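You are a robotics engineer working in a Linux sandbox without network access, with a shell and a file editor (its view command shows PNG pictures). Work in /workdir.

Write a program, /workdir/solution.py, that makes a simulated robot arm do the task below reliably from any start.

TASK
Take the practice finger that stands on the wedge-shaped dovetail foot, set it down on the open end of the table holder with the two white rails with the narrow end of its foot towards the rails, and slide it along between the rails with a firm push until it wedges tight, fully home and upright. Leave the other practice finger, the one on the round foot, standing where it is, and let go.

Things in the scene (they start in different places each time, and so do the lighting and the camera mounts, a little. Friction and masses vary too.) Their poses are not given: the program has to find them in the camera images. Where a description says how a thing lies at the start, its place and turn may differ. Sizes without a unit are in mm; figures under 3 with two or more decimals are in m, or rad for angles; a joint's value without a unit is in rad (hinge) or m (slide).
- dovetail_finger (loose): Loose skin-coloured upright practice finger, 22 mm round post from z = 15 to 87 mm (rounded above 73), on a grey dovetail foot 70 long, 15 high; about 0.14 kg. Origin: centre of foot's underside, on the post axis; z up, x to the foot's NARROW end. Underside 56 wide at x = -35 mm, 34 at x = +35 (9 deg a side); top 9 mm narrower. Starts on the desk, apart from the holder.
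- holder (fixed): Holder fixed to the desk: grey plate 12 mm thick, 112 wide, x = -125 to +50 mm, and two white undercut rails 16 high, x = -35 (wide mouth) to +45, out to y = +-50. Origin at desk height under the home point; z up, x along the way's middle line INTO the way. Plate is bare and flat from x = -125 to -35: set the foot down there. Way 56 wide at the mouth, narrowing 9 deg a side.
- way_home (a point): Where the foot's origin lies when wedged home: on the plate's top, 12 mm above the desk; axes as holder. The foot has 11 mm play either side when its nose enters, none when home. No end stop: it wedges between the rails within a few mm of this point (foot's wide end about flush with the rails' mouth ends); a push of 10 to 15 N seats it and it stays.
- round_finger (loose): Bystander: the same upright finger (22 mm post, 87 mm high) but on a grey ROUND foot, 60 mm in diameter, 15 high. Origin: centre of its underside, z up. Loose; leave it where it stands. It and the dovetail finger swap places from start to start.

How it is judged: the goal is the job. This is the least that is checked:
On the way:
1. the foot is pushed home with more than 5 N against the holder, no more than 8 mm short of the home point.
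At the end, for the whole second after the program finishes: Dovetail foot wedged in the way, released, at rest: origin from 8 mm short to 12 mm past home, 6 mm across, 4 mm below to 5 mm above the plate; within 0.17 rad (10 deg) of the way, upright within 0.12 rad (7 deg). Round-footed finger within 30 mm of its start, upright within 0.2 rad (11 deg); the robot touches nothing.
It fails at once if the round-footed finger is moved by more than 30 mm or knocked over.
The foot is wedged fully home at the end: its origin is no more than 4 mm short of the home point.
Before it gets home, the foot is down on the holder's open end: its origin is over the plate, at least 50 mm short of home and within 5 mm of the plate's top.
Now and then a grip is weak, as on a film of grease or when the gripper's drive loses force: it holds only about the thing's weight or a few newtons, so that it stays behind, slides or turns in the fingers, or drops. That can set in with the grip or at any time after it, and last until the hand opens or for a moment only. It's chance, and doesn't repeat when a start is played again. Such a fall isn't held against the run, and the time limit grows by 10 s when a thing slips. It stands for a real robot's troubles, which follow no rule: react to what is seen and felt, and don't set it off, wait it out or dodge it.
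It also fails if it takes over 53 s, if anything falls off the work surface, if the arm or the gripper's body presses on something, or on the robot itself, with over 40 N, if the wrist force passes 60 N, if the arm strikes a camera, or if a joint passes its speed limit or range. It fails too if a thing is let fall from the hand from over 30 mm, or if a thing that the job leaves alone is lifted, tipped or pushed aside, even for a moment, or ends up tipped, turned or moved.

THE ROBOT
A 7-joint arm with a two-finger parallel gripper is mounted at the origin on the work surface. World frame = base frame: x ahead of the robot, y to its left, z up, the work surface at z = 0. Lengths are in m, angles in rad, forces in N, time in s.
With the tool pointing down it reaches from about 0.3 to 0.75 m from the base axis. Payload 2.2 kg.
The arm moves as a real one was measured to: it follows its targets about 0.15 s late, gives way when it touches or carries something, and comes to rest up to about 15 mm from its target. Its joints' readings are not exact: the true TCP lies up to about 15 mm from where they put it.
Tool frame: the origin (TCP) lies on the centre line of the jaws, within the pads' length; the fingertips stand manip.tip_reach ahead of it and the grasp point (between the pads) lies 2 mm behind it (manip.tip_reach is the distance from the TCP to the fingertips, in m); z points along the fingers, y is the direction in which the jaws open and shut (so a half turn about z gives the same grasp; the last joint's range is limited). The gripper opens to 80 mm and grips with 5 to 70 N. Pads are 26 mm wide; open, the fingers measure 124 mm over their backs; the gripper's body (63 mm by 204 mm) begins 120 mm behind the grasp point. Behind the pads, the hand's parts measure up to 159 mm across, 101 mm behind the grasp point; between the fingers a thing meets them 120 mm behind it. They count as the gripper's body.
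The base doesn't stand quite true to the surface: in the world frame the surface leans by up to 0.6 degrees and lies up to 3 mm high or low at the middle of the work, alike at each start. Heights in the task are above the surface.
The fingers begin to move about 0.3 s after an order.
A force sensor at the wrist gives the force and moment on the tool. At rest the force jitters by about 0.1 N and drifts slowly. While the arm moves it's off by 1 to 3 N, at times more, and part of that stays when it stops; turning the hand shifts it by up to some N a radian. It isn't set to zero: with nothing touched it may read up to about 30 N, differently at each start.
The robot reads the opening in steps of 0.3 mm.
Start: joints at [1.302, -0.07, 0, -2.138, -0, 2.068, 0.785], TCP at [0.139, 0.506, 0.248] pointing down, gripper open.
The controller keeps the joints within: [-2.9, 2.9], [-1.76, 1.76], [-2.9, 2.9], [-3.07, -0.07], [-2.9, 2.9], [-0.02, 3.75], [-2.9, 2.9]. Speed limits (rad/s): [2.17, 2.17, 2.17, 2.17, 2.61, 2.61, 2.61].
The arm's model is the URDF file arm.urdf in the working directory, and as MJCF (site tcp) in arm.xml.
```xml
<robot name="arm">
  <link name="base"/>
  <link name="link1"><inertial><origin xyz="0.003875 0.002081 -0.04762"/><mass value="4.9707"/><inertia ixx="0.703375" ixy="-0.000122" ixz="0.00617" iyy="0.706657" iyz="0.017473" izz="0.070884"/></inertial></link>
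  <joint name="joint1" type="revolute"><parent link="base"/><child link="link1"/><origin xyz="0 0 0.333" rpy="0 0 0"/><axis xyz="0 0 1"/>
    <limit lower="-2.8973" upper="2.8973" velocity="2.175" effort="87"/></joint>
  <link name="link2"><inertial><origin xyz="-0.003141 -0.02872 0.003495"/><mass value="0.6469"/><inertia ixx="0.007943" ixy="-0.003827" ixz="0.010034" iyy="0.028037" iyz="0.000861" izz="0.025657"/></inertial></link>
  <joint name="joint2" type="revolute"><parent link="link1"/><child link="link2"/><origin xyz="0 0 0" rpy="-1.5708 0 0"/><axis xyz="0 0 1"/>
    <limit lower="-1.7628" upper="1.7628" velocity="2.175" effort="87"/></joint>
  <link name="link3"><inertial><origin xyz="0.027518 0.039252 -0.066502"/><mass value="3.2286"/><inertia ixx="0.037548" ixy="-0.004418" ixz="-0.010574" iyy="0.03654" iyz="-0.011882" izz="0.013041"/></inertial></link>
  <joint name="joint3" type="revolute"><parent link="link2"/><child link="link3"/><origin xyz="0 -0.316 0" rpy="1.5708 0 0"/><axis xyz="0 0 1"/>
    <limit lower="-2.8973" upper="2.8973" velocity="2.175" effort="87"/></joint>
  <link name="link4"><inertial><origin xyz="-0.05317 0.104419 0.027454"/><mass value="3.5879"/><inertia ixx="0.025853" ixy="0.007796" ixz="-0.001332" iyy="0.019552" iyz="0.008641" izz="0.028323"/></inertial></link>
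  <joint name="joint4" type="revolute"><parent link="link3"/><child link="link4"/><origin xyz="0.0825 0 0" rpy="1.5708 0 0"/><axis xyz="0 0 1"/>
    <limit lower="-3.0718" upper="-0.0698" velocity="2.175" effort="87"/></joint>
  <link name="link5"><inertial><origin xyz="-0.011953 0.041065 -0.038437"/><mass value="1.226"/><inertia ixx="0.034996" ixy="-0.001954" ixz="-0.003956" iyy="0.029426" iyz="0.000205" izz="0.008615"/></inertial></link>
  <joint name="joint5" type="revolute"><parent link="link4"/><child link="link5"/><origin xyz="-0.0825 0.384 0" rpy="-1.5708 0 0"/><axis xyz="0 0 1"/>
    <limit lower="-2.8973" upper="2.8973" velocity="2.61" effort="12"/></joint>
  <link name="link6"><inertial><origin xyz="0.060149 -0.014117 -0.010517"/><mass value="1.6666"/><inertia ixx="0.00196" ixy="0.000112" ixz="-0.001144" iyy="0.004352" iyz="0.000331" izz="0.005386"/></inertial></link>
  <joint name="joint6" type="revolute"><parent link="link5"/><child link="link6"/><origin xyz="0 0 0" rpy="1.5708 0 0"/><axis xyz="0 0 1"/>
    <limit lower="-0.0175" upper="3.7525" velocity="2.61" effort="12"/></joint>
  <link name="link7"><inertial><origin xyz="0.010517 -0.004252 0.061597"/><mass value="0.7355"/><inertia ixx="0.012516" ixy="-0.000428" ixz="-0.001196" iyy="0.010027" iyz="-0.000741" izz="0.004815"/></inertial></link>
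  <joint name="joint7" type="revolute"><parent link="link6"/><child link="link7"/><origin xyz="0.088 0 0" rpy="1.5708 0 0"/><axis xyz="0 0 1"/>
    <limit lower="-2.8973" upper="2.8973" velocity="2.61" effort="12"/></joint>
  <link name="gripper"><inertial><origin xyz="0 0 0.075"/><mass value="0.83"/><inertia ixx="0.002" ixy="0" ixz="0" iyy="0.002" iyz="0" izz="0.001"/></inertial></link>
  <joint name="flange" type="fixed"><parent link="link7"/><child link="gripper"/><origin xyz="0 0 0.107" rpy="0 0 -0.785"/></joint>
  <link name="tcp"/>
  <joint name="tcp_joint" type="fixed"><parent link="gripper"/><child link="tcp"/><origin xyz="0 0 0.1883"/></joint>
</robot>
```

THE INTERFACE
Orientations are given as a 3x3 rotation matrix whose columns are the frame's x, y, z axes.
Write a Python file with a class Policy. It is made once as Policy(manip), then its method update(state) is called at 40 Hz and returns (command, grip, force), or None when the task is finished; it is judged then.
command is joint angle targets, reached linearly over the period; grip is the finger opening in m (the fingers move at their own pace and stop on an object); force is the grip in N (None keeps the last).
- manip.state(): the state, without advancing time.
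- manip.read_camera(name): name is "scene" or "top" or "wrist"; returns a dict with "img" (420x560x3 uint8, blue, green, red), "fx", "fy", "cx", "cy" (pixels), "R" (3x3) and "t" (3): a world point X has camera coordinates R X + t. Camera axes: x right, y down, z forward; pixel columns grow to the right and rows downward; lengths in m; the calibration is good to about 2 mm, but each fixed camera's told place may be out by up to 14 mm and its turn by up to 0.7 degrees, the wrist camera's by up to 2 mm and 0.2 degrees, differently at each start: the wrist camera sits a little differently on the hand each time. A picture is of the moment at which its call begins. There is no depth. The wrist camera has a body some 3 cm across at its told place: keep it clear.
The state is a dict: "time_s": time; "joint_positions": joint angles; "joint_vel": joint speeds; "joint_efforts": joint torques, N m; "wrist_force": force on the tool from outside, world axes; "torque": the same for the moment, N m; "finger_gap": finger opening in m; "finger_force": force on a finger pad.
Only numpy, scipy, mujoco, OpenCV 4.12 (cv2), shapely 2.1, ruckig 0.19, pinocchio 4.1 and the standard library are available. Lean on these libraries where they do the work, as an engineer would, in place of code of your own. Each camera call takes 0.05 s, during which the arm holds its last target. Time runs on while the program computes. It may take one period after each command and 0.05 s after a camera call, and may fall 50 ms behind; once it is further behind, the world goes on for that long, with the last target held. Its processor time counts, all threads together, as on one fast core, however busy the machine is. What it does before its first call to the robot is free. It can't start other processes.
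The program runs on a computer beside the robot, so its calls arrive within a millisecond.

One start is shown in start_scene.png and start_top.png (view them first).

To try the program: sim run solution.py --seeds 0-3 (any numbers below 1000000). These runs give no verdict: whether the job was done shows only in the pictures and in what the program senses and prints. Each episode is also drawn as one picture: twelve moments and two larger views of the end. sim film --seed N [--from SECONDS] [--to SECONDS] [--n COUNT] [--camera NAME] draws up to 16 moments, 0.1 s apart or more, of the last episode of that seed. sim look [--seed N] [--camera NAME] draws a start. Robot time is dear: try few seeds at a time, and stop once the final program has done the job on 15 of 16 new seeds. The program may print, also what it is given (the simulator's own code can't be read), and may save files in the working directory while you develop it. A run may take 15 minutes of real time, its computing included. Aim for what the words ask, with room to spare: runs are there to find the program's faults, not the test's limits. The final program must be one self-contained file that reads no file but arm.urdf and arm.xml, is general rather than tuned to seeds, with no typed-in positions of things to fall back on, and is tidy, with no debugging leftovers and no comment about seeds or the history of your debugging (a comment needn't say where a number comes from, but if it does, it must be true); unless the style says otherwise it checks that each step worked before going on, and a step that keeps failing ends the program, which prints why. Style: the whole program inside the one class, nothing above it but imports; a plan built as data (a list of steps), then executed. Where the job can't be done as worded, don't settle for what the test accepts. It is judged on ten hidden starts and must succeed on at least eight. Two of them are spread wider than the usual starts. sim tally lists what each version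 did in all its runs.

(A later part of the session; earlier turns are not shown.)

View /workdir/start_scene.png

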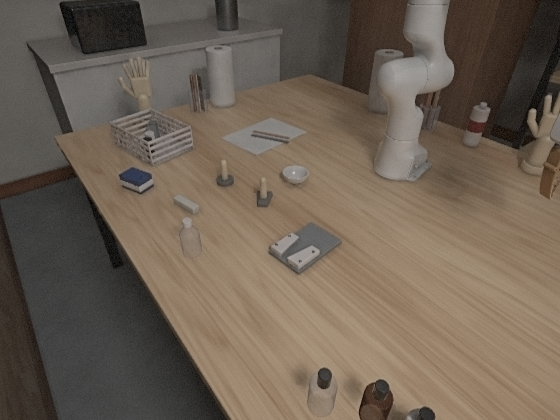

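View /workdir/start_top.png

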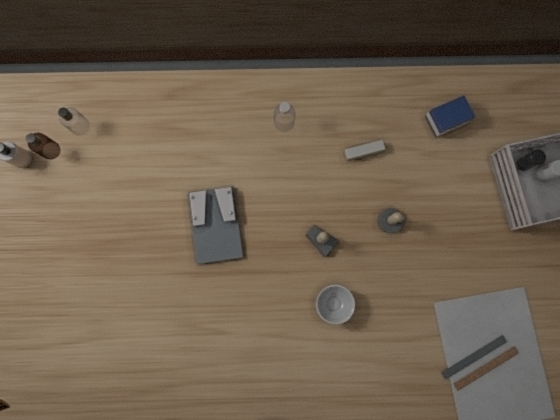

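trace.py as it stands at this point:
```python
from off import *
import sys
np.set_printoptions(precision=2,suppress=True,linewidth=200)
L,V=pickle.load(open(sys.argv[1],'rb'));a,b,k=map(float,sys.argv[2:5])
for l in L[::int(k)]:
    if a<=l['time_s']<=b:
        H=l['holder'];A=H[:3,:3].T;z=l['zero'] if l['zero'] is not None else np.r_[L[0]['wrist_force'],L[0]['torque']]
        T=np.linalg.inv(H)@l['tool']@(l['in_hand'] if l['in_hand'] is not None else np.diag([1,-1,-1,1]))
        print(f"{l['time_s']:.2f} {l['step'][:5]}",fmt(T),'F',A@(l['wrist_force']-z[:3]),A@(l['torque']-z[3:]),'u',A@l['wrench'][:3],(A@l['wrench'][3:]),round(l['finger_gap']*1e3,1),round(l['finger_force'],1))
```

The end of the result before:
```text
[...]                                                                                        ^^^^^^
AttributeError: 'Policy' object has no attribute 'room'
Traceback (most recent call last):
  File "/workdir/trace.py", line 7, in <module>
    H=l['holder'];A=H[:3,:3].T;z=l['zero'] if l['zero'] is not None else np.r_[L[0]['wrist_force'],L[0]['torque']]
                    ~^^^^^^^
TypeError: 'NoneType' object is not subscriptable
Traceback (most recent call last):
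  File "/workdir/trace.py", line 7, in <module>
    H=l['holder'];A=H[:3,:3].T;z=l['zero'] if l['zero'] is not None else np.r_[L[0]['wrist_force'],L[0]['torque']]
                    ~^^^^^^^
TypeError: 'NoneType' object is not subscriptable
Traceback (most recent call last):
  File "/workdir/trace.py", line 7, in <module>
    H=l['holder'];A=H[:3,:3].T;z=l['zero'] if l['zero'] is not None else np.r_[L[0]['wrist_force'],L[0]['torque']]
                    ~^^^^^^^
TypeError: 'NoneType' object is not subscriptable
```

```bash
cd /workdir; for f in data/g_*; do python trace.py $f 5 60 16 | grep push | tail -9 | cut -c1-190; echo; done; sed -i "s/,'room',p.room.*$/)/" t7.py; python t7.py | head -24 | awk '{printf "%s:%s  ", $1,$7}'; cat -n solution.py | sed -n 1,520p
```

```text
17.11 push  [-60.13   1.88   1.67] yaw 0.73 up [-0.17, -0.02] F [-0.72 -0.01  2.95] [-0.01  0.18  0.01] u [ 0.    0.04 -0.55] [-0.29  0.66 -0.03] 19.4 45.0
17.51 push  [-44.82   1.16   1.41] yaw 0.76 up [-0.06, 0.06] F [-1.01 -0.03  3.04] [0.02 0.16 0.  ] u [-0.   -0.13 -0.34] [-0.29  0.77 -0.01] 19.4 45.0
17.91 push  [-29.04   0.7    1.11] yaw 0.78 up [-0.01, 0.12] F [-0.5   0.1   3.07] [0.01 0.11 0.  ] u [-0.   -0.16 -0.21] [-0.24  0.83 -0.01] 19.4 45.0
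18.31 push  [-16.43  -0.15   0.95] yaw 0.73 up [0.1, 0.2] F [-1.26 -0.36  3.29] [-0.12  0.22  0.  ] u [-0.   -0.39 -0.16] [-0.15  0.85 -0.02] 19.4 45.0
18.71 push  [-10.02  -1.31   0.87] yaw 0.56 up [0.18, 0.24] F [-1.55 -0.93  3.08] [-0.3   0.33 -0.01] u [-0.   -1.51  0.14] [-0.01  0.76 -0.04] 19.4 45.0
19.11 push  [-3.82 -2.28  0.74] yaw 0.22 up [-0.01, 0.21] F [-0.4  -0.72  0.34] [-0.32  0.22 -0.02] u [ 4.5  -2.54 -0.75] [ 0.03  0.74 -0.08] 19.4 45.0
19.51 push  [ 0.57 -2.87  0.65] yaw 0.02 up [-0.15, 0.2] F [-7.91 -0.72  4.95] [-0.06  2.27 -0.08] u [10.5  -3.72  0.1 ] [ 0.03  0.74 -0.28] 19.4 45.0
19.91 push  [ 0.94 -2.85  0.84] yaw 0.01 up [-0.18, 0.19] F [-11.87   0.57   1.4 ] [ 0.26  3.39 -0.09] u [14.95 -3.46 -0.21] [ 0.03  0.74 -0.57] 19.4 45.0
20.31 push  [ 1.07 -2.84  0.88] yaw -0.17 up [-0.2, 0.18] F [-13.58   0.34   2.28] [ 0.17  3.92 -0.  ] u [16.02 -3.06 -1.14] [ 0.03  0.74 -0.8 ] 19.4 45.0

16.82 push  [-55.35   2.96   2.66] yaw 1.02 up [-0.03, 0.14] F [-0.55 -0.01  1.97] [0.03 0.26 0.  ] u [ 0.    0.34 -1.45] [0.01 0.16 0.02] 19.1 45.0
17.23 push  [-39.3    2.94   2.29] yaw 1.05 up [-0.06, 0.17] F [0.14 0.67 2.35] [0.03 0.23 0.  ] u [ 0.    0.7  -1.55] [0.08 0.22 0.02] 19.1 45.0
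17.62 push  [-24.86   1.44   1.87] yaw 0.99 up [0.15, 0.36] F [-1.27 -0.03  2.88] [-0.22  0.5  -0.01] u [ 0.    0.41 -1.84] [ 0.21  0.23 -0.01] 19.1 45.0
18.02 push  [-13.42  -0.56   1.59] yaw 0.77 up [0.25, 0.46] F [-1.87 -0.62  3.15] [-0.45  0.58 -0.02] u [-0.   -0.47 -1.47] [ 0.47  0.11 -0.09] 19.1 45.0
18.43 push  [-6.85 -1.63  1.46] yaw 0.45 up [0.2, 0.44] F [-1.97 -2.09  2.65] [-0.5   0.64 -0.05] u [-0.   -1.94 -1.87] [ 0.75 -0.03 -0.19] 19.1 45.0
18.82 push  [ 0.55 -2.63  1.33] yaw 0.01 up [-0.05, 0.38] F [-4.54 -1.72  4.16] [-0.53  1.76 -0.06] u [ 5.63 -3.16 -2.7 ] [ 0.76 -0.04 -0.28] 19.1 45.0
19.23 push  [ 1.04 -2.79  1.43] yaw -0.02 up [-0.07, 0.37] F [-7.06  1.47 -0.56] [ 0.49  2.43 -0.05] u [11.63 -3.14 -3.88] [ 0.76 -0.04 -0.44] 19.1 45.0
19.62 push  [ 1.71 -2.72  1.49] yaw -0.05 up [-0.16, 0.33] F [-12.36   0.42   1.45] [ 0.21  4.03 -0.02] u [16.17 -2.24 -6.5 ] [ 0.76 -0.04 -0.57] 19.1 45.0
20.02 push  [ 1.81 -2.68  1.5 ] yaw -0.05 up [-0.18, 0.32] F [-13.97   0.14   2.51] [ 0.14  4.47 -0.01] u [16.92 -2.08 -7.15] [ 0.76 -0.04 -0.61] 19.1 45.0

18.28 push  [-62.58   0.69   2.01] yaw 0.22 up [-0.04, -0.05] F [-1.21  0.03  2.92] [-0.01  0.16  0.01] u [ 0.    0.03 -1.72] [-0.15  0.35 -0.01] 19.4 45.0
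18.68 push  [-46.96   0.79   1.79] yaw 0.18 up [0.0, -0.02] F [-0.87 -0.46  3.14] [ 0.01  0.15 -0.02] u [ 0.   -0.33 -1.67] [-0.17  0.38 -0.04] 19.4 45.0
19.08 push  [-31.33  -0.03   1.53] yaw 0.09 up [0.06, 0.01] F [-1.17 -0.45  2.67] [ 0.01  0.15 -0.01] u [ 0.   -0.65 -1.82] [-0.18  0.39 -0.06] 19.4 45.0
19.48 push  [-17.02  -0.35   1.3 ] yaw -0.05 up [0.08, 0.03] F [-1.05 -0.19  2.89] [-0.    0.14 -0.02] u [ 0.   -0.98 -1.96] [-0.17  0.37 -0.1 ] 19.4 45.0
19.88 push  [-10.09  -1.09   1.28] yaw -0.16 up [0.22, 0.12] F [-1.3  -1.09  2.75] [-0.3   0.32  0.05] u [ 0.   -1.48 -1.93] [-0.13  0.28 -0.04] 19.4 45.0
20.28 push  [-4.16 -2.12  1.12] yaw -0.07 up [0.0, 0.25] F [-1.57 -1.    1.2 ] [-0.28  0.24  0.01] u [ 3.38 -2.42 -2.33] [-0.08  0.23  0.06] 19.4 45.0
20.68 push  [ 0.33 -2.95  1.11] yaw -0.07 up [-0.17, 0.33] F [-6.11 -0.04  2.29] [-0.01  1.78  0.02] u [ 9.38 -2.67 -3.14] [-0.08  0.23  0.1 ] 19.4 45.0
21.08 push  [ 0.74 -2.97  1.26] yaw -0.04 up [-0.23, 0.34] F [-11.78  -0.01   2.92] [-0.    3.42  0.01] u [14.47 -2.55 -3.87] [-0.08  0.23  0.1 ] 19.4 45.0
21.48 push  [ 0.9  -2.92  1.32] yaw -0.03 up [-0.26, 0.34] F [-13.75  -0.16   3.08] [-0.03  3.98 -0.01] u [15.41 -2.61 -3.65] [-0.08  0.23  0.08] 19.4 45.0

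20:1  21:1  22:1  23:1  24:1  25:1  26:1  27:1  28:1  29:1  30:1  31:1  32:1  33:1  34:1  35:1  36:1  37:3  38:1  39:1  40:1  41:1  42:1  43:1       1	import cv2
     2	import mujoco
     3	import numpy as np
     4	import ruckig
     5	from scipy import ndimage, sparse, spatial
     6	from scipy.spatial.transform import Rotation
     7	
     8	
     9	class Policy:
    10	    """Stands the dovetail-footed finger on its holder and wedges it between the rails.
    11	
    12	    The top camera gives the layout, the wrist camera the exact poses, and the wrist force guides the
    13	    setting down and the push. Every step is a generator that yields once per control period.
    14	    A frame is a 4x4 matrix; a tool pose is (x, y, z, yaw, lean about x, lean about y).
    15	    """
    16	
    17	    class StepFailed(Exception):
    18	        """A step's check did not hold."""
    19	
    20	    PERIOD = 0.025
    21	    MAX_FAILURES = 4
    22	
    23	    # Model of the arm's servo, checked against logged motion.
    24	    JOINT_STIFFNESS = np.array([40.0, 30, 50, 25, 35, 25, 10])
    25	    JOINT_DAMPING = np.array([4.0, 6, 5, 5, 3, 2, 1])
    26	    FLANGE_STIFFNESS = np.repeat([750.0, 15], 3)
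    27	    FLANGE_DAMPING = np.repeat([37.0, 2], 3)
    28	    JOINT_FRICTION = np.array([1.3, 1.2, 0.5, 0.7, 0.7, 0.8, 0.35])
    29	    SERVO_DELAY = 0.1
    30	    WRIST_RANGE = 2.65
    31	
    32	    PLATE_HEIGHT = 0.012
    33	    FOOT_RADIUS = 0.045
    34	    POST_WIDTH = 0.022
    35	    TIP_HEIGHT = 0.026  # fingertips above the foot's underside when gripping
    36	    LOOK_HEIGHT = 0.135
    37	    HOVER = 0.011  # carried foot above the plate's top
    38	    SET_DOWN_X = -0.084
    39	    OPEN = 0.046
    40	    GRIP_FORCE = 45.0
    41	    PUSH_FORCE = 14.0
    42	    PRESS_FORCE = 3.0
    43	
    44	    def __init__(self, manip):
    45	        cv2.setNumThreads(1)
    46	        self.manip = manip
    47	        self.model = mujoco.MjModel.from_xml_path("arm.xml")
    48	        self.data = mujoco.MjData(self.model)
    49	        self.shapes = self.make_shapes()
    50	        self.plan = [
    51	            # name, action, step to go back to if it fails, condition for leaving it out
    52	            ("survey", self.survey, "survey", None),
    53	            ("locate holder", self.locate_holder, "locate holder", None),
    54	            ("locate finger", self.locate_finger, "locate finger", None),
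    55	            ("grasp", self.grasp, "locate finger", None),
    56	            ("lift", self.lift, "locate finger", self.between_rails),
    57	            ("carry", self.carry, "locate finger", self.between_rails),
    58	            ("set down", self.set_down, "locate finger", self.between_rails),
    59	            ("line up", self.line_up, "locate finger", self.lined_up),
    60	            ("push home", self.push_home, "locate finger", None),
    61	            ("let go", self.let_go, "locate finger", None),
    62	            ("check seat", self.check_seat, "locate finger", None),
    63	        ]
    64	        self.grasp_height = self.TIP_HEIGHT + manip.tip_reach
    65	        self.state = manip.state()
    66	        self.q_ref = np.array(self.state["joint_positions"])
    67	        tool = self.tool()
    68	        self.pose = np.r_[tool[:3, 3], self.yaw_of(tool), 0, 0]
    69	        self.q_ref = self.inverse(self.pose)
    70	        self.q_speed = np.zeros(7)
    71	        self.history = [np.r_[self.now - self.PERIOD, self.q_ref]]
    72	        self.trim = np.zeros(7)
    73	        self.wrench = np.zeros(6)  # asked of the arm at the foot, world axes
    74	        self.zero = np.zeros(6)
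    75	        self.touching = self.airborne = self.handled = False
    76	        self.opening = 0.08
    77	        self.holder = self.finger = self.bystander = self.in_hand = None
    78	        self.surveyed = self.sighted = self.clutter = self.grip_picture = None
    79	        self.twist = 0.0  # tool yaw less the foot's yaw
    80	        self.shortfall = np.inf  # from home, after the last firm push
    81	        self.runner = self.execute()
    82	
    83	    def update(self, state):
    84	        self.state = state
    85	        try:
    86	            next(self.runner)
    87	        except StopIteration:
    88	            return None
    89	        return self.servo(), self.opening, self.GRIP_FORCE
    90	
    91	    def execute(self):
    92	        names = [step[0] for step in self.plan]
    93	        failures = dict.fromkeys(names, 0)
    94	        index = 0
    95	        while index < len(self.plan):
    96	            name, action, fallback, needless = self.plan[index]
    97	            try:
    98	                if not (needless and needless()):
    99	                    yield from action()
   100	                index += 1
   101	            except self.StepFailed as why:
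   102	                failures[name] += 1
   103	                print(f"{self.now:.1f} s: '{name}' failed: {why}")
   104	                yield from self.back_off()
   105	                if failures[name] >= self.MAX_FAILURES:
   106	                    print(f"Giving up: '{name}' keeps failing: {why}")
   107	                    return
   108	                index = names.index(fallback)
   109	
   110	    def require(self, condition, why):
   111	        if not condition:
   112	            raise self.StepFailed(why)
   113	
   114	    # ------------------------------------------------------------------ steps
   115	
   116	    def survey(self):
   117	        """Find the holder, both fingers and the other things on the desk in the top view."""
   118	        yield
   119	        view = self.look("top")
   120	        scale = view["fx"] / view["eye"][2]
   121	
   122	        def matches(kind, size, height, count):
   123	            """Try a thing's silhouette on the most marked dark grey blobs of about its size within reach."""
   124	            blobs = np.subtract(*(cv2.GaussianBlur(view["dark grey"], (0, 0), k * size * scale) for k in (1, 2)))
   125	            rows, columns = np.nonzero(blobs == ndimage.maximum_filter(blobs, int(3 * size * scale)))
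   126	            spots = self.back_project(view, np.c_[columns, rows][np.argsort(-blobs[rows, columns])], height)
   127	            spots = spots[np.abs(np.hypot(*spots[:, :2].T) - 0.55) < 0.25][:count]
   128	            return [self.search(view, kind, [self.frame(spot)] if kind == "round" else self.turned(self.frame(spot)),
   129	                                0.015 + size) for spot in spots]
   130	
   131	        holders = matches("holder", 0.045, self.PLATE_HEIGHT, 3)
   132	        self.require(holders, "the holder is not in the top view")
   133	        _, self.holder = max(holders, key=lambda match: match[0])
   134	        dovetails, rounds = ([match for match in matches(kind, 0.018, 0.0, 8) if self.beyond_plate(match[1][:3, 3]).any()]
   135	                             for kind in ("dovetail", "round"))
   136	        pairs = [(a, b) for a in dovetails for b in rounds if np.linalg.norm((a[1] - b[1])[:2, 3]) > 0.045]
   137	        self.require(pairs, "the two fingers are not both in the top view")
   138	        (_, self.finger), (_, bystander) = max(pairs, key=lambda pair: pair[0][0] + pair[1][0])
   139	        self.bystander = bystander[:3, 3]
   140	
   141	        known = np.zeros_like(view["hidden"])
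   142	        for kind, frame in (("holder", self.holder), ("dovetail", self.finger), ("round", bystander)):
   143	            shape = self.shapes[kind]
   144	            self.paint(known, self.project(view, frame, np.vstack([*shape["body"], *shape["posts"]])), 1)
   145	        glare = np.minimum(cv2.medianBlur(np.uint8(255 * view["grey"]), 101) / 255, 0.4)
   146	        contrast = (view["grey"] - glare) * ~ndimage.binary_dilation(known, iterations=5)
   147	        plain, faint = (ndimage.binary_opening(contrast > least, np.ones((4, 4))) for least in (0.22, 0.08))
   148	        pixels = np.argwhere(ndimage.binary_dilation(plain, iterations=12, mask=faint))[:, ::-1]
   149	        # Their heights are unknown, so each pixel is marked both low and high.
   150	        self.clutter = np.vstack([self.back_project(view, pixels, height)[:, :2] for height in (0.01, 0.045)])
   151	        # Holder and finger as the top and the wrist camera place them: the difference corrects the top view.
   152	        self.surveyed = np.array([self.holder[:3, 3], self.finger[:3, 3]])
   153	        self.sighted = self.surveyed.copy()
   154	
   155	    def locate_holder(self):
   156	        spot = self.holder @ [-0.05, 0, 0, 1]
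   157	        yield from self.move([*spot[:2], self.LOOK_HEIGHT + 0.015, self.wrist_yaw(spot, self.yaw_of(self.holder)), 0, 0])
   158	        yield from self.settle(0.004)
   159	        view = self.look()
   160	        _, guess = self.search(view, "holder", self.turned(self.holder, 0.1, 0.05), 0.05)
   161	        holder, support = self.fit(view, "holder", guess, height=0.03, tilt=0.03)
   162	        self.require(support > 0.6, "the holder's edges do not match")
   163	        self.holder = holder
   164	        self.sighted = self.surveyed + holder[:3, 3] - self.surveyed[0]
   165	        self.finger[:3, 3] = self.sighted[1]
   166	
   167	    def locate_finger(self):
   168	        """Look at the dovetail finger until the hand is right above it and turned for the grasp."""
   169	        for _ in range(3):
   170	            self.choose_twist()
   171	            spot = self.finger[:3, 3]
   172	            yaw = self.wrist_yaw(spot, self.yaw_of(self.finger) + self.twist)
   173	            yield from self.move([*spot[:2], self.resting(spot)[2, 3] + self.LOOK_HEIGHT, yaw, 0, 0])
   174	            yield from self.settle(0.004)
   175	            self.finger = self.find_finger(self.look())
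   176	            if not self.handled:
   177	                self.sighted[1] = self.finger[:3, 3]
   178	            self.choose_twist()
   179	            offset = self.grasp_pose(0.0) - self.pose
   180	            if abs(offset[3]) < 0.5 and np.linalg.norm(offset[:2]) < 0.03:
   181	                break
   182	
   183	    def grasp(self):
   184	        self.opening = self.OPEN
   185	        yield from self.move(self.grasp_pose(0.078))
   186	        yield from self.settle(0.003)
   187	        yield from self.move(self.grasp_pose(0.012), speed=0.15, guard=8.0)
   188	        yield from self.settle(0.003)
   189	        finger, support = self.fit(self.look(), "dovetail", self.finger, height=0.004)
   190	        self.require(support > 0.4, "the finger is not between the jaws")
   191	        self.finger = finger
   192	        yield from self.move(self.grasp_pose(0.0), speed=0.05, guard=8.0)
   193	        yield from self.settle(0.0015)
   194	        yield from self.tare()
< truncated lines 225-298 >
...68	            self.require(self.holding(), "the post is not between the jaws")
   269	            self.require(foot[0, 3] < 0.007 and foot[2, 3] > start[2, 3] - 0.006, "the jaws slid along the post")
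   270	            self.require(self.now < deadline, "the push never became firm")
   271	            yield
   272	
   273	    def let_go(self):
   274	        wrench = self.wrench
   275	        for share in np.linspace(1, 0, 12) if wrench.any() else []:
   276	            self.wrench = wrench * share
   277	            yield
   278	        if self.in_hand is not None:
   279	            self.finger = self.tool() @ self.in_hand
   280	        self.opening = self.OPEN
   281	        opened = yield from self.wait(1.5, lambda: self.state["finger_gap"] > self.OPEN - 0.008)
   282	        self.require(opened, "the jaws did not open")
   283	        self.in_hand, self.touching, self.airborne = None, False, False
   284	        rise = self.floor(self.pose) + self.PLATE_HEIGHT + self.LOOK_HEIGHT - self.pose[2]
   285	        if rise > 0.02:
   286	            yield from self.move(self.pose + np.r_[-rise * self.tool_frame(self.pose)[:3, 2], 0, 0, 0], speed=0.2)
   287	
   288	    def check_seat(self):
   289	        yield from self.settle(0.004)
   290	        view = self.look()
   291	        self.finger, support = self.fit(view, "dovetail", self.find_finger(view), tilt=0.03)
   292	        seat = np.linalg.inv(self.holder) @ self.finger
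   293	        self.require(support > 0.4 and seat[2, 2] > np.cos(0.07), "the finger is not upright")
   294	        short, before, self.shortfall = -seat[0, 3], self.shortfall, -seat[0, 3]
   295	        # A wedge that stops at the same place under a second firm push is as far in as it goes.
   296	        allowed = 0.0035 if abs(short - before) < 0.001 else 0.0028
   297	        self.require(short < allowed and abs(seat[1, 3]) < 0.004, f"the foot is {1000 * short:.1f} mm short of home")
   298	        print(f"{self.now:.1f} s: the foot is wedged, {1000 * seat[0, 3]:+.1f} mm from home.")
   299	
   300	    def back_off(self):
   301	        """After a failure: put the finger down if it is in the air, open the jaws and rise."""
   302	        if self.holder is None:
   303	            return
   304	        try:
   305	            if self.airborne:
   306	                yield from self.put_down()
   307	            yield from self.let_go()
   308	        except self.StepFailed as why:
   309	            print(f"{self.now:.1f} s: backing off was cut short: {why}")
   310	
   311	    def put_down(self):
   312	        """Lower the carried finger where it is, or a little aside if that is on the plate's edge."""
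   313	        yield from self.wait(0.2)
   314	        if not self.holding():
   315	            return
   316	        spot = (self.tool() @ self.in_hand)[:3, 3]
   317	        away = self.beyond_plate(spot)
   318	        distance = np.linalg.norm(away)
   319	        if 0 < distance < self.FOOT_RADIUS:
   320	            aside = away / distance * (self.FOOT_RADIUS + 0.005 - distance)
   321	            yield from self.move(self.pose + np.r_[aside, 0, 0, 0], speed=0.08)
   322	            spot = spot + aside
   323	        yield from self.lower(spot[2] - self.resting(spot)[2, 3], speed=0.025)
   324	
   325	    # ------------------------------------------------------------------ where things are
   326	
   327	    def floor(self, spot):
   328	        """Height of the desk under a spot, as the arm's readings have it."""
   329	        return self.nearness(spot[None, :2], self.sighted)[0] @ (self.sighted[:, 2] - [self.PLATE_HEIGHT, 0])
   330	
   331	    @staticmethod
   332	    def nearness(points, anchors):
   333	        weights = 1 / (np.linalg.norm(points[:, None] - anchors[:, :2], axis=2) ** 2 + 1e-6)
   334	        return weights / weights.sum(1, keepdims=True)
   335	
   336	    def beyond_plate(self, spot):
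   337	        """Vector from the nearest point of the plate to a spot; zero over the plate."""
   338	        local = (spot - self.holder[:3, 3]) @ self.holder[:3, :2]
   339	        return self.holder[:3, :2] @ (local - np.clip(local, [-0.125, -0.056], [0.05, 0.056]))
   340	
   341	    def resting(self, spot, yaw=0.0):
   342	        """Frame of a finger that stands at a spot, on the plate or on the desk."""
   343	        normal, home = self.holder[:3, 2], self.holder[:3, 3]
   344	        if self.beyond_plate(spot).any():
   345	            height = self.floor(spot)
   346	        else:
   347	            height = home[2] - normal[:2] @ (spot[:2] - home[:2])
   348	        # Most of the slope seen at the holder is the arm's own error, which turns with the base.
   349	        normal = self.frame([0, 0, 0], self.bearing(spot) - self.bearing(home))[:3, :3] @ normal
   350	        return self.frame([*spot[:2], height], yaw, [-normal[1], normal[0]])
   351	
   352	    def between_rails(self):
   353	        x, y = self.foot_in_way()[:2, 3]
   354	        return not self.airborne and -0.074 < x < 0.02 and abs(y) < 0.02
   355	
   356	    def lined_up(self):
   357	        foot = self.foot_in_way()
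   358	        return foot[0, 3] > -0.03 or (abs(foot[1, 3]) < 0.005 and abs(self.yaw_of(foot)) < 0.05)
   359	
   360	    def corrected(self, points):
   361	        """Places from the top view, shifted to agree with what the wrist camera saw."""
   362	        return points + self.nearness(points, self.surveyed) @ (self.sighted - self.surveyed)[:, :2]
   363	
   364	    def obstacles(self):
   365	        return self.corrected(np.vstack([self.clutter, self.bystander[:2] + self.shapes["round"]["body"][0, :, :2]]))
   366	
   367	    def foot_in_way(self):
   368	        return np.linalg.inv(self.holder) @ self.tool() @ self.in_hand
   369	
   370	    def refit_holder(self, view):
   371	        holder, support = self.fit(view, "holder", self.holder, height=0.01, tilt=0.003)
   372	        if support > 0.6:
   373	            self.holder = holder
   374	
   375	    def find_finger(self, view):
   376	        """Frame of the dovetail finger, sought close to where it was last known and then further out."""
   377	        last, yaw = self.finger[:3, 3], self.yaw_of(self.finger)
   378	        if np.linalg.norm(self.beyond_plate(last)) < 0.06:
   379	            self.refit_holder(view)
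   380	        if self.handled:
   381	            bystander = self.frame([*self.corrected(self.bystander[None, :2])[0], self.floor(self.bystander)])
   382	            self.paint(view["hidden"], self.project(view, bystander, np.vstack(self.shapes["round"]["body"])), 1)
   383	        for reach in (0.025, 0.1 if self.handled else 0.05):
   384	            _, guess = self.search(view, "dovetail", self.turned(self.resting(last)), reach)
   385	            score, guess = self.search(view, "dovetail", self.turned(self.resting(guess[:3, 3])), 0.012)
   386	            spot = guess[:3, 3]
   387	            if not self.beyond_plate(spot).any():
   388	                guess, _ = self.fit(view, "dovetail", self.resting(spot, yaw))
   389	                guess = max(self.turned(guess, 0.6, 0.015), key=lambda frame: self.shading_match(view, frame))
   390	            elif not self.handled and self.search(view, "round", [guess], 0.012)[0] > max(score, 0.3):
   391	                self.surveyed[1], self.bystander = self.bystander, self.surveyed[1].copy()
   392	                self.sighted[1] = self.finger[:3, 3] = spot + self.surveyed[1] - self.bystander
   393	                raise self.StepFailed("this is the round-footed finger")
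   394	            finger, support = self.fit(view, "dovetail", guess, height=0.004)
   395	            if support > 0.7:
   396	                return finger
   397	        raise self.StepFailed("no standing dovetail finger is in view")
   398	
   399	    # ------------------------------------------------------------------ holding and carrying
   400	
   401	    def choose_twist(self):
   402	        """Put the camera over the foot's narrow end, as nearly as the wrist's range and the neighbours allow."""
   403	        spot, yaw = self.finger[:3, 3], self.yaw_of(self.finger)
   404	        obstacles = spatial.KDTree(self.obstacles())
   405	        jaws = np.array([(x, y) for x in (-0.013, 0.013) for y in (-0.045, -0.03, 0.03, 0.045)])
   406	
   407	        def cost(twist):
   408	            strain = max(abs(self.wrist_turn(frame[:3, 3], self.yaw_of(frame) + twist)) for frame in (self.finger, self.holder))
   409	            room = obstacles.query(spot[:2] + jaws @ self.frame(spot, yaw + twist)[:2, :2].T)[0].min()
   410	            return abs(twist) + 100 * max(strain - self.WRIST_RANGE, 0) + 300 * max(0.008 - room, 0)
   411	
   412	        self.twist = min(np.linspace(-1.2, 1.2, 49), key=cost)
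   413	
   414	    def grasp_pose(self, rise):
   415	        grasp = self.frame([0, 0, self.grasp_height + rise], self.twist) * [1, -1, -1, 1]
   416	        return self.tool_pose(self.finger, np.linalg.inv(grasp))
   417	
   418	    def tool_pose(self, foot, in_hand):
   419	        tool = foot @ np.linalg.inv(in_hand)
   420	        upward = -tool[:3, 2]
   421	        lean = np.array([-upward[1], upward[0]]) / np.sinc(np.arccos(min(upward[2], 1)) / np.pi)
   422	        yaw = self.yaw_of(self.frame([0, 0, 0], 0, -lean) @ tool)
   423	        return np.r_[tool[:3, 3], self.wrist_yaw(tool[:3, 3], yaw), lean]
   424	
   425	    def holding(self):
   426	        return abs(self.state["finger_gap"] - self.POST_WIDTH) < 0.008
   427	
   428	    def check_jaws(self):
   429	        self.require(self.holding(), "the post is not between the jaws")
   430	        self.require(self.state["finger_force"] > 0.4 * self.GRIP_FORCE, "the grip is weak")
   431	
   432	    def remember_grip(self, view):
   433	        """Note which pixels show the foot's top and which the post; they stay put while the grip holds."""
   434	        shape = self.shapes["dovetail"]
   435	        top, post = np.zeros((2, *view["grey"].shape), np.uint8)
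   436	        self.paint(top, self.project(view, self.finger, shape["body"][1]), 1)
   437	        self.paint(post, self.project(view, self.finger, shape["posts"][0]), 1)
   438	        disc = cv2.getStructuringElement(cv2.MORPH_ELLIPSE, (5, 5))
   439	        self.grip_picture = [(cv2.erode(part & colour, disc) > 0) & (view["hidden"] == 0)
   440	                             for part, colour in ((top, view["grey"] > 0.65), (post, view["grey"] < 0.35))]
   441	
   442	    def check_grip(self):
   443	        self.check_jaws()
   444	        view = self.look()
   445	        top, post = (view["grey"][part] for part in self.grip_picture)
   446	        self.require(np.sum(top < 0.45) < 20 and np.sum(post > 0.6) < 120, "the finger slipped in the jaws")
   447	        return view
   448	
   449	    def route(self, goal):
   450	        """Legs of a low path around everything on the desk, or over it all if there is no room."""
   451	        cell, corner = 0.006, np.array([0.15, -0.72])
   452	        grid = corner + cell * np.moveaxis(np.indices((120, 240)), 0, -1)
   453	
   454	        def cells(points):
   455	            return tuple(np.clip(np.int32(np.round((points - corner) / cell)), 1, np.array(grid.shape[:2]) - 2).T)
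   456	
   457	        free = np.ones(grid.shape[:2], bool)
   458	        free[cells(self.obstacles())] = False
   459	        local = (grid - self.holder[:2, 3]) @ self.holder[:2, :2]
   460	        to_rails = np.linalg.norm(local - np.clip(local, [-0.035, -0.05], [0.045, 0.05]), axis=2) - self.FOOT_RADIUS
   461	        radius = np.linalg.norm(grid, axis=2)
   462	        # Room around the foot: to loose things, to the rails (fixed, so less is needed) and to the ends of reach.
   463	        room = np.min([ndimage.distance_transform_edt(free) * cell - self.FOOT_RADIUS, 0.02 + 2 * to_rails,
   464	                       radius - 0.305, 0.79 - radius], axis=0)
   465	        cost = 1 + (np.maximum(0.06 - room, 0) / 0.02) ** 4
   466	
   467	        nodes = np.arange(cost.size).reshape(cost.shape)
   468	        steps = np.array([(1, 0), (0, 1), (1, 1), (1, -1)])
   469	        tails = np.tile(nodes[:-1, 1:-1].reshape(-1, 1), 4)
   470	        heads = tails + steps @ [cost.shape[1], 1]
   471	        lengths = (cost.flat[tails] + cost.flat[heads]) * np.linalg.norm(steps, axis=1)
   472	        graph = sparse.csr_matrix((lengths.ravel(), (tails.ravel(), heads.ravel())), (cost.size, cost.size))
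   473	        chain, last = [nodes[cells(self.pose[:2])]], nodes[cells(goal[:2])]
   474	        _, onward = sparse.csgraph.dijkstra(graph, directed=False, indices=last, return_predecessors=True)
   475	        while chain[-1] != last:
   476	            chain.append(onward[chain[-1]])
   477	        points = np.vstack([self.pose[:2], grid.reshape(-1, 2)[chain[1:-1]], goal[:2]])
   478	        padded = np.pad(points, ((16, 16), (0, 0)), "reflect", reflect_type="odd")
   479	        points = ndimage.gaussian_filter1d(padded, 4, axis=0)[16:-16]
   480	        room = room[cells(points)]
   481	
   482	        # Turn where there is room for it, and be done before the plate's edge.
   483	        off_plate = [np.linalg.norm(self.beyond_plate(np.r_[point, 0])) > self.FOOT_RADIUS for point in points]
   484	        pace = ndimage.gaussian_filter1d(np.clip(room / 0.02 - 0.5, 0, 1) * off_plate + 0.02, 2)
   485	        path = np.linspace(self.pose, goal, len(points))
   486	        path[:, :2] = points
   487	        path[1:, 3] = self.pose[3] + (goal[3] - self.pose[3]) * np.cumsum(pace[1:]) / pace[1:].sum()
   488	        if np.all(room >= np.minimum(0.012, np.maximum.accumulate(room) - 0.003)):
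   489	            return [path]
   490	        up = np.array([0, 0, 0.11, 0, 0, 0])
   491	        corners = np.array([self.pose, self.pose + up, goal + up, goal])
   492	        return [corners[i:i + 2] for i in range(3)]
   493	
   494	    # ------------------------------------------------------------------ motion
   495	
   496	    @property
   497	    def now(self):
   498	        return self.state["time_s"]
   499	
   500	    @staticmethod
   501	    def frame(position, yaw=0.0, lean=(0.0, 0.0)):
   502	        frame = np.eye(4)
   503	        frame[:3, :3] = (Rotation.from_rotvec([*lean, 0]) * Rotation.from_rotvec([0, 0, yaw])).as_matrix()
   504	        frame[:3, 3] = position
   505	        return frame
   506	
   507	    @staticmethod
   508	    def bearing(spot):
   509	        return np.arctan2(spot[1], spot[0])
   510	
   511	    def yaw_of(self, frame):
   512	        return self.bearing(frame[:, 0])
   513	
   514	    def turned(self, frame, span=np.pi, step=np.pi / 18):
   515	        return [frame @ self.frame([0, 0, 0], yaw) for yaw in np.arange(-span, span + 1e-6, step)]
   516	
   517	    def tool_frame(self, pose):
   518	        return self.frame(pose[:3], pose[3], pose[4:]) * [1, -1, -1, 1]
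   519	
   520	    def wrist_turn(self, spot, yaw):
```

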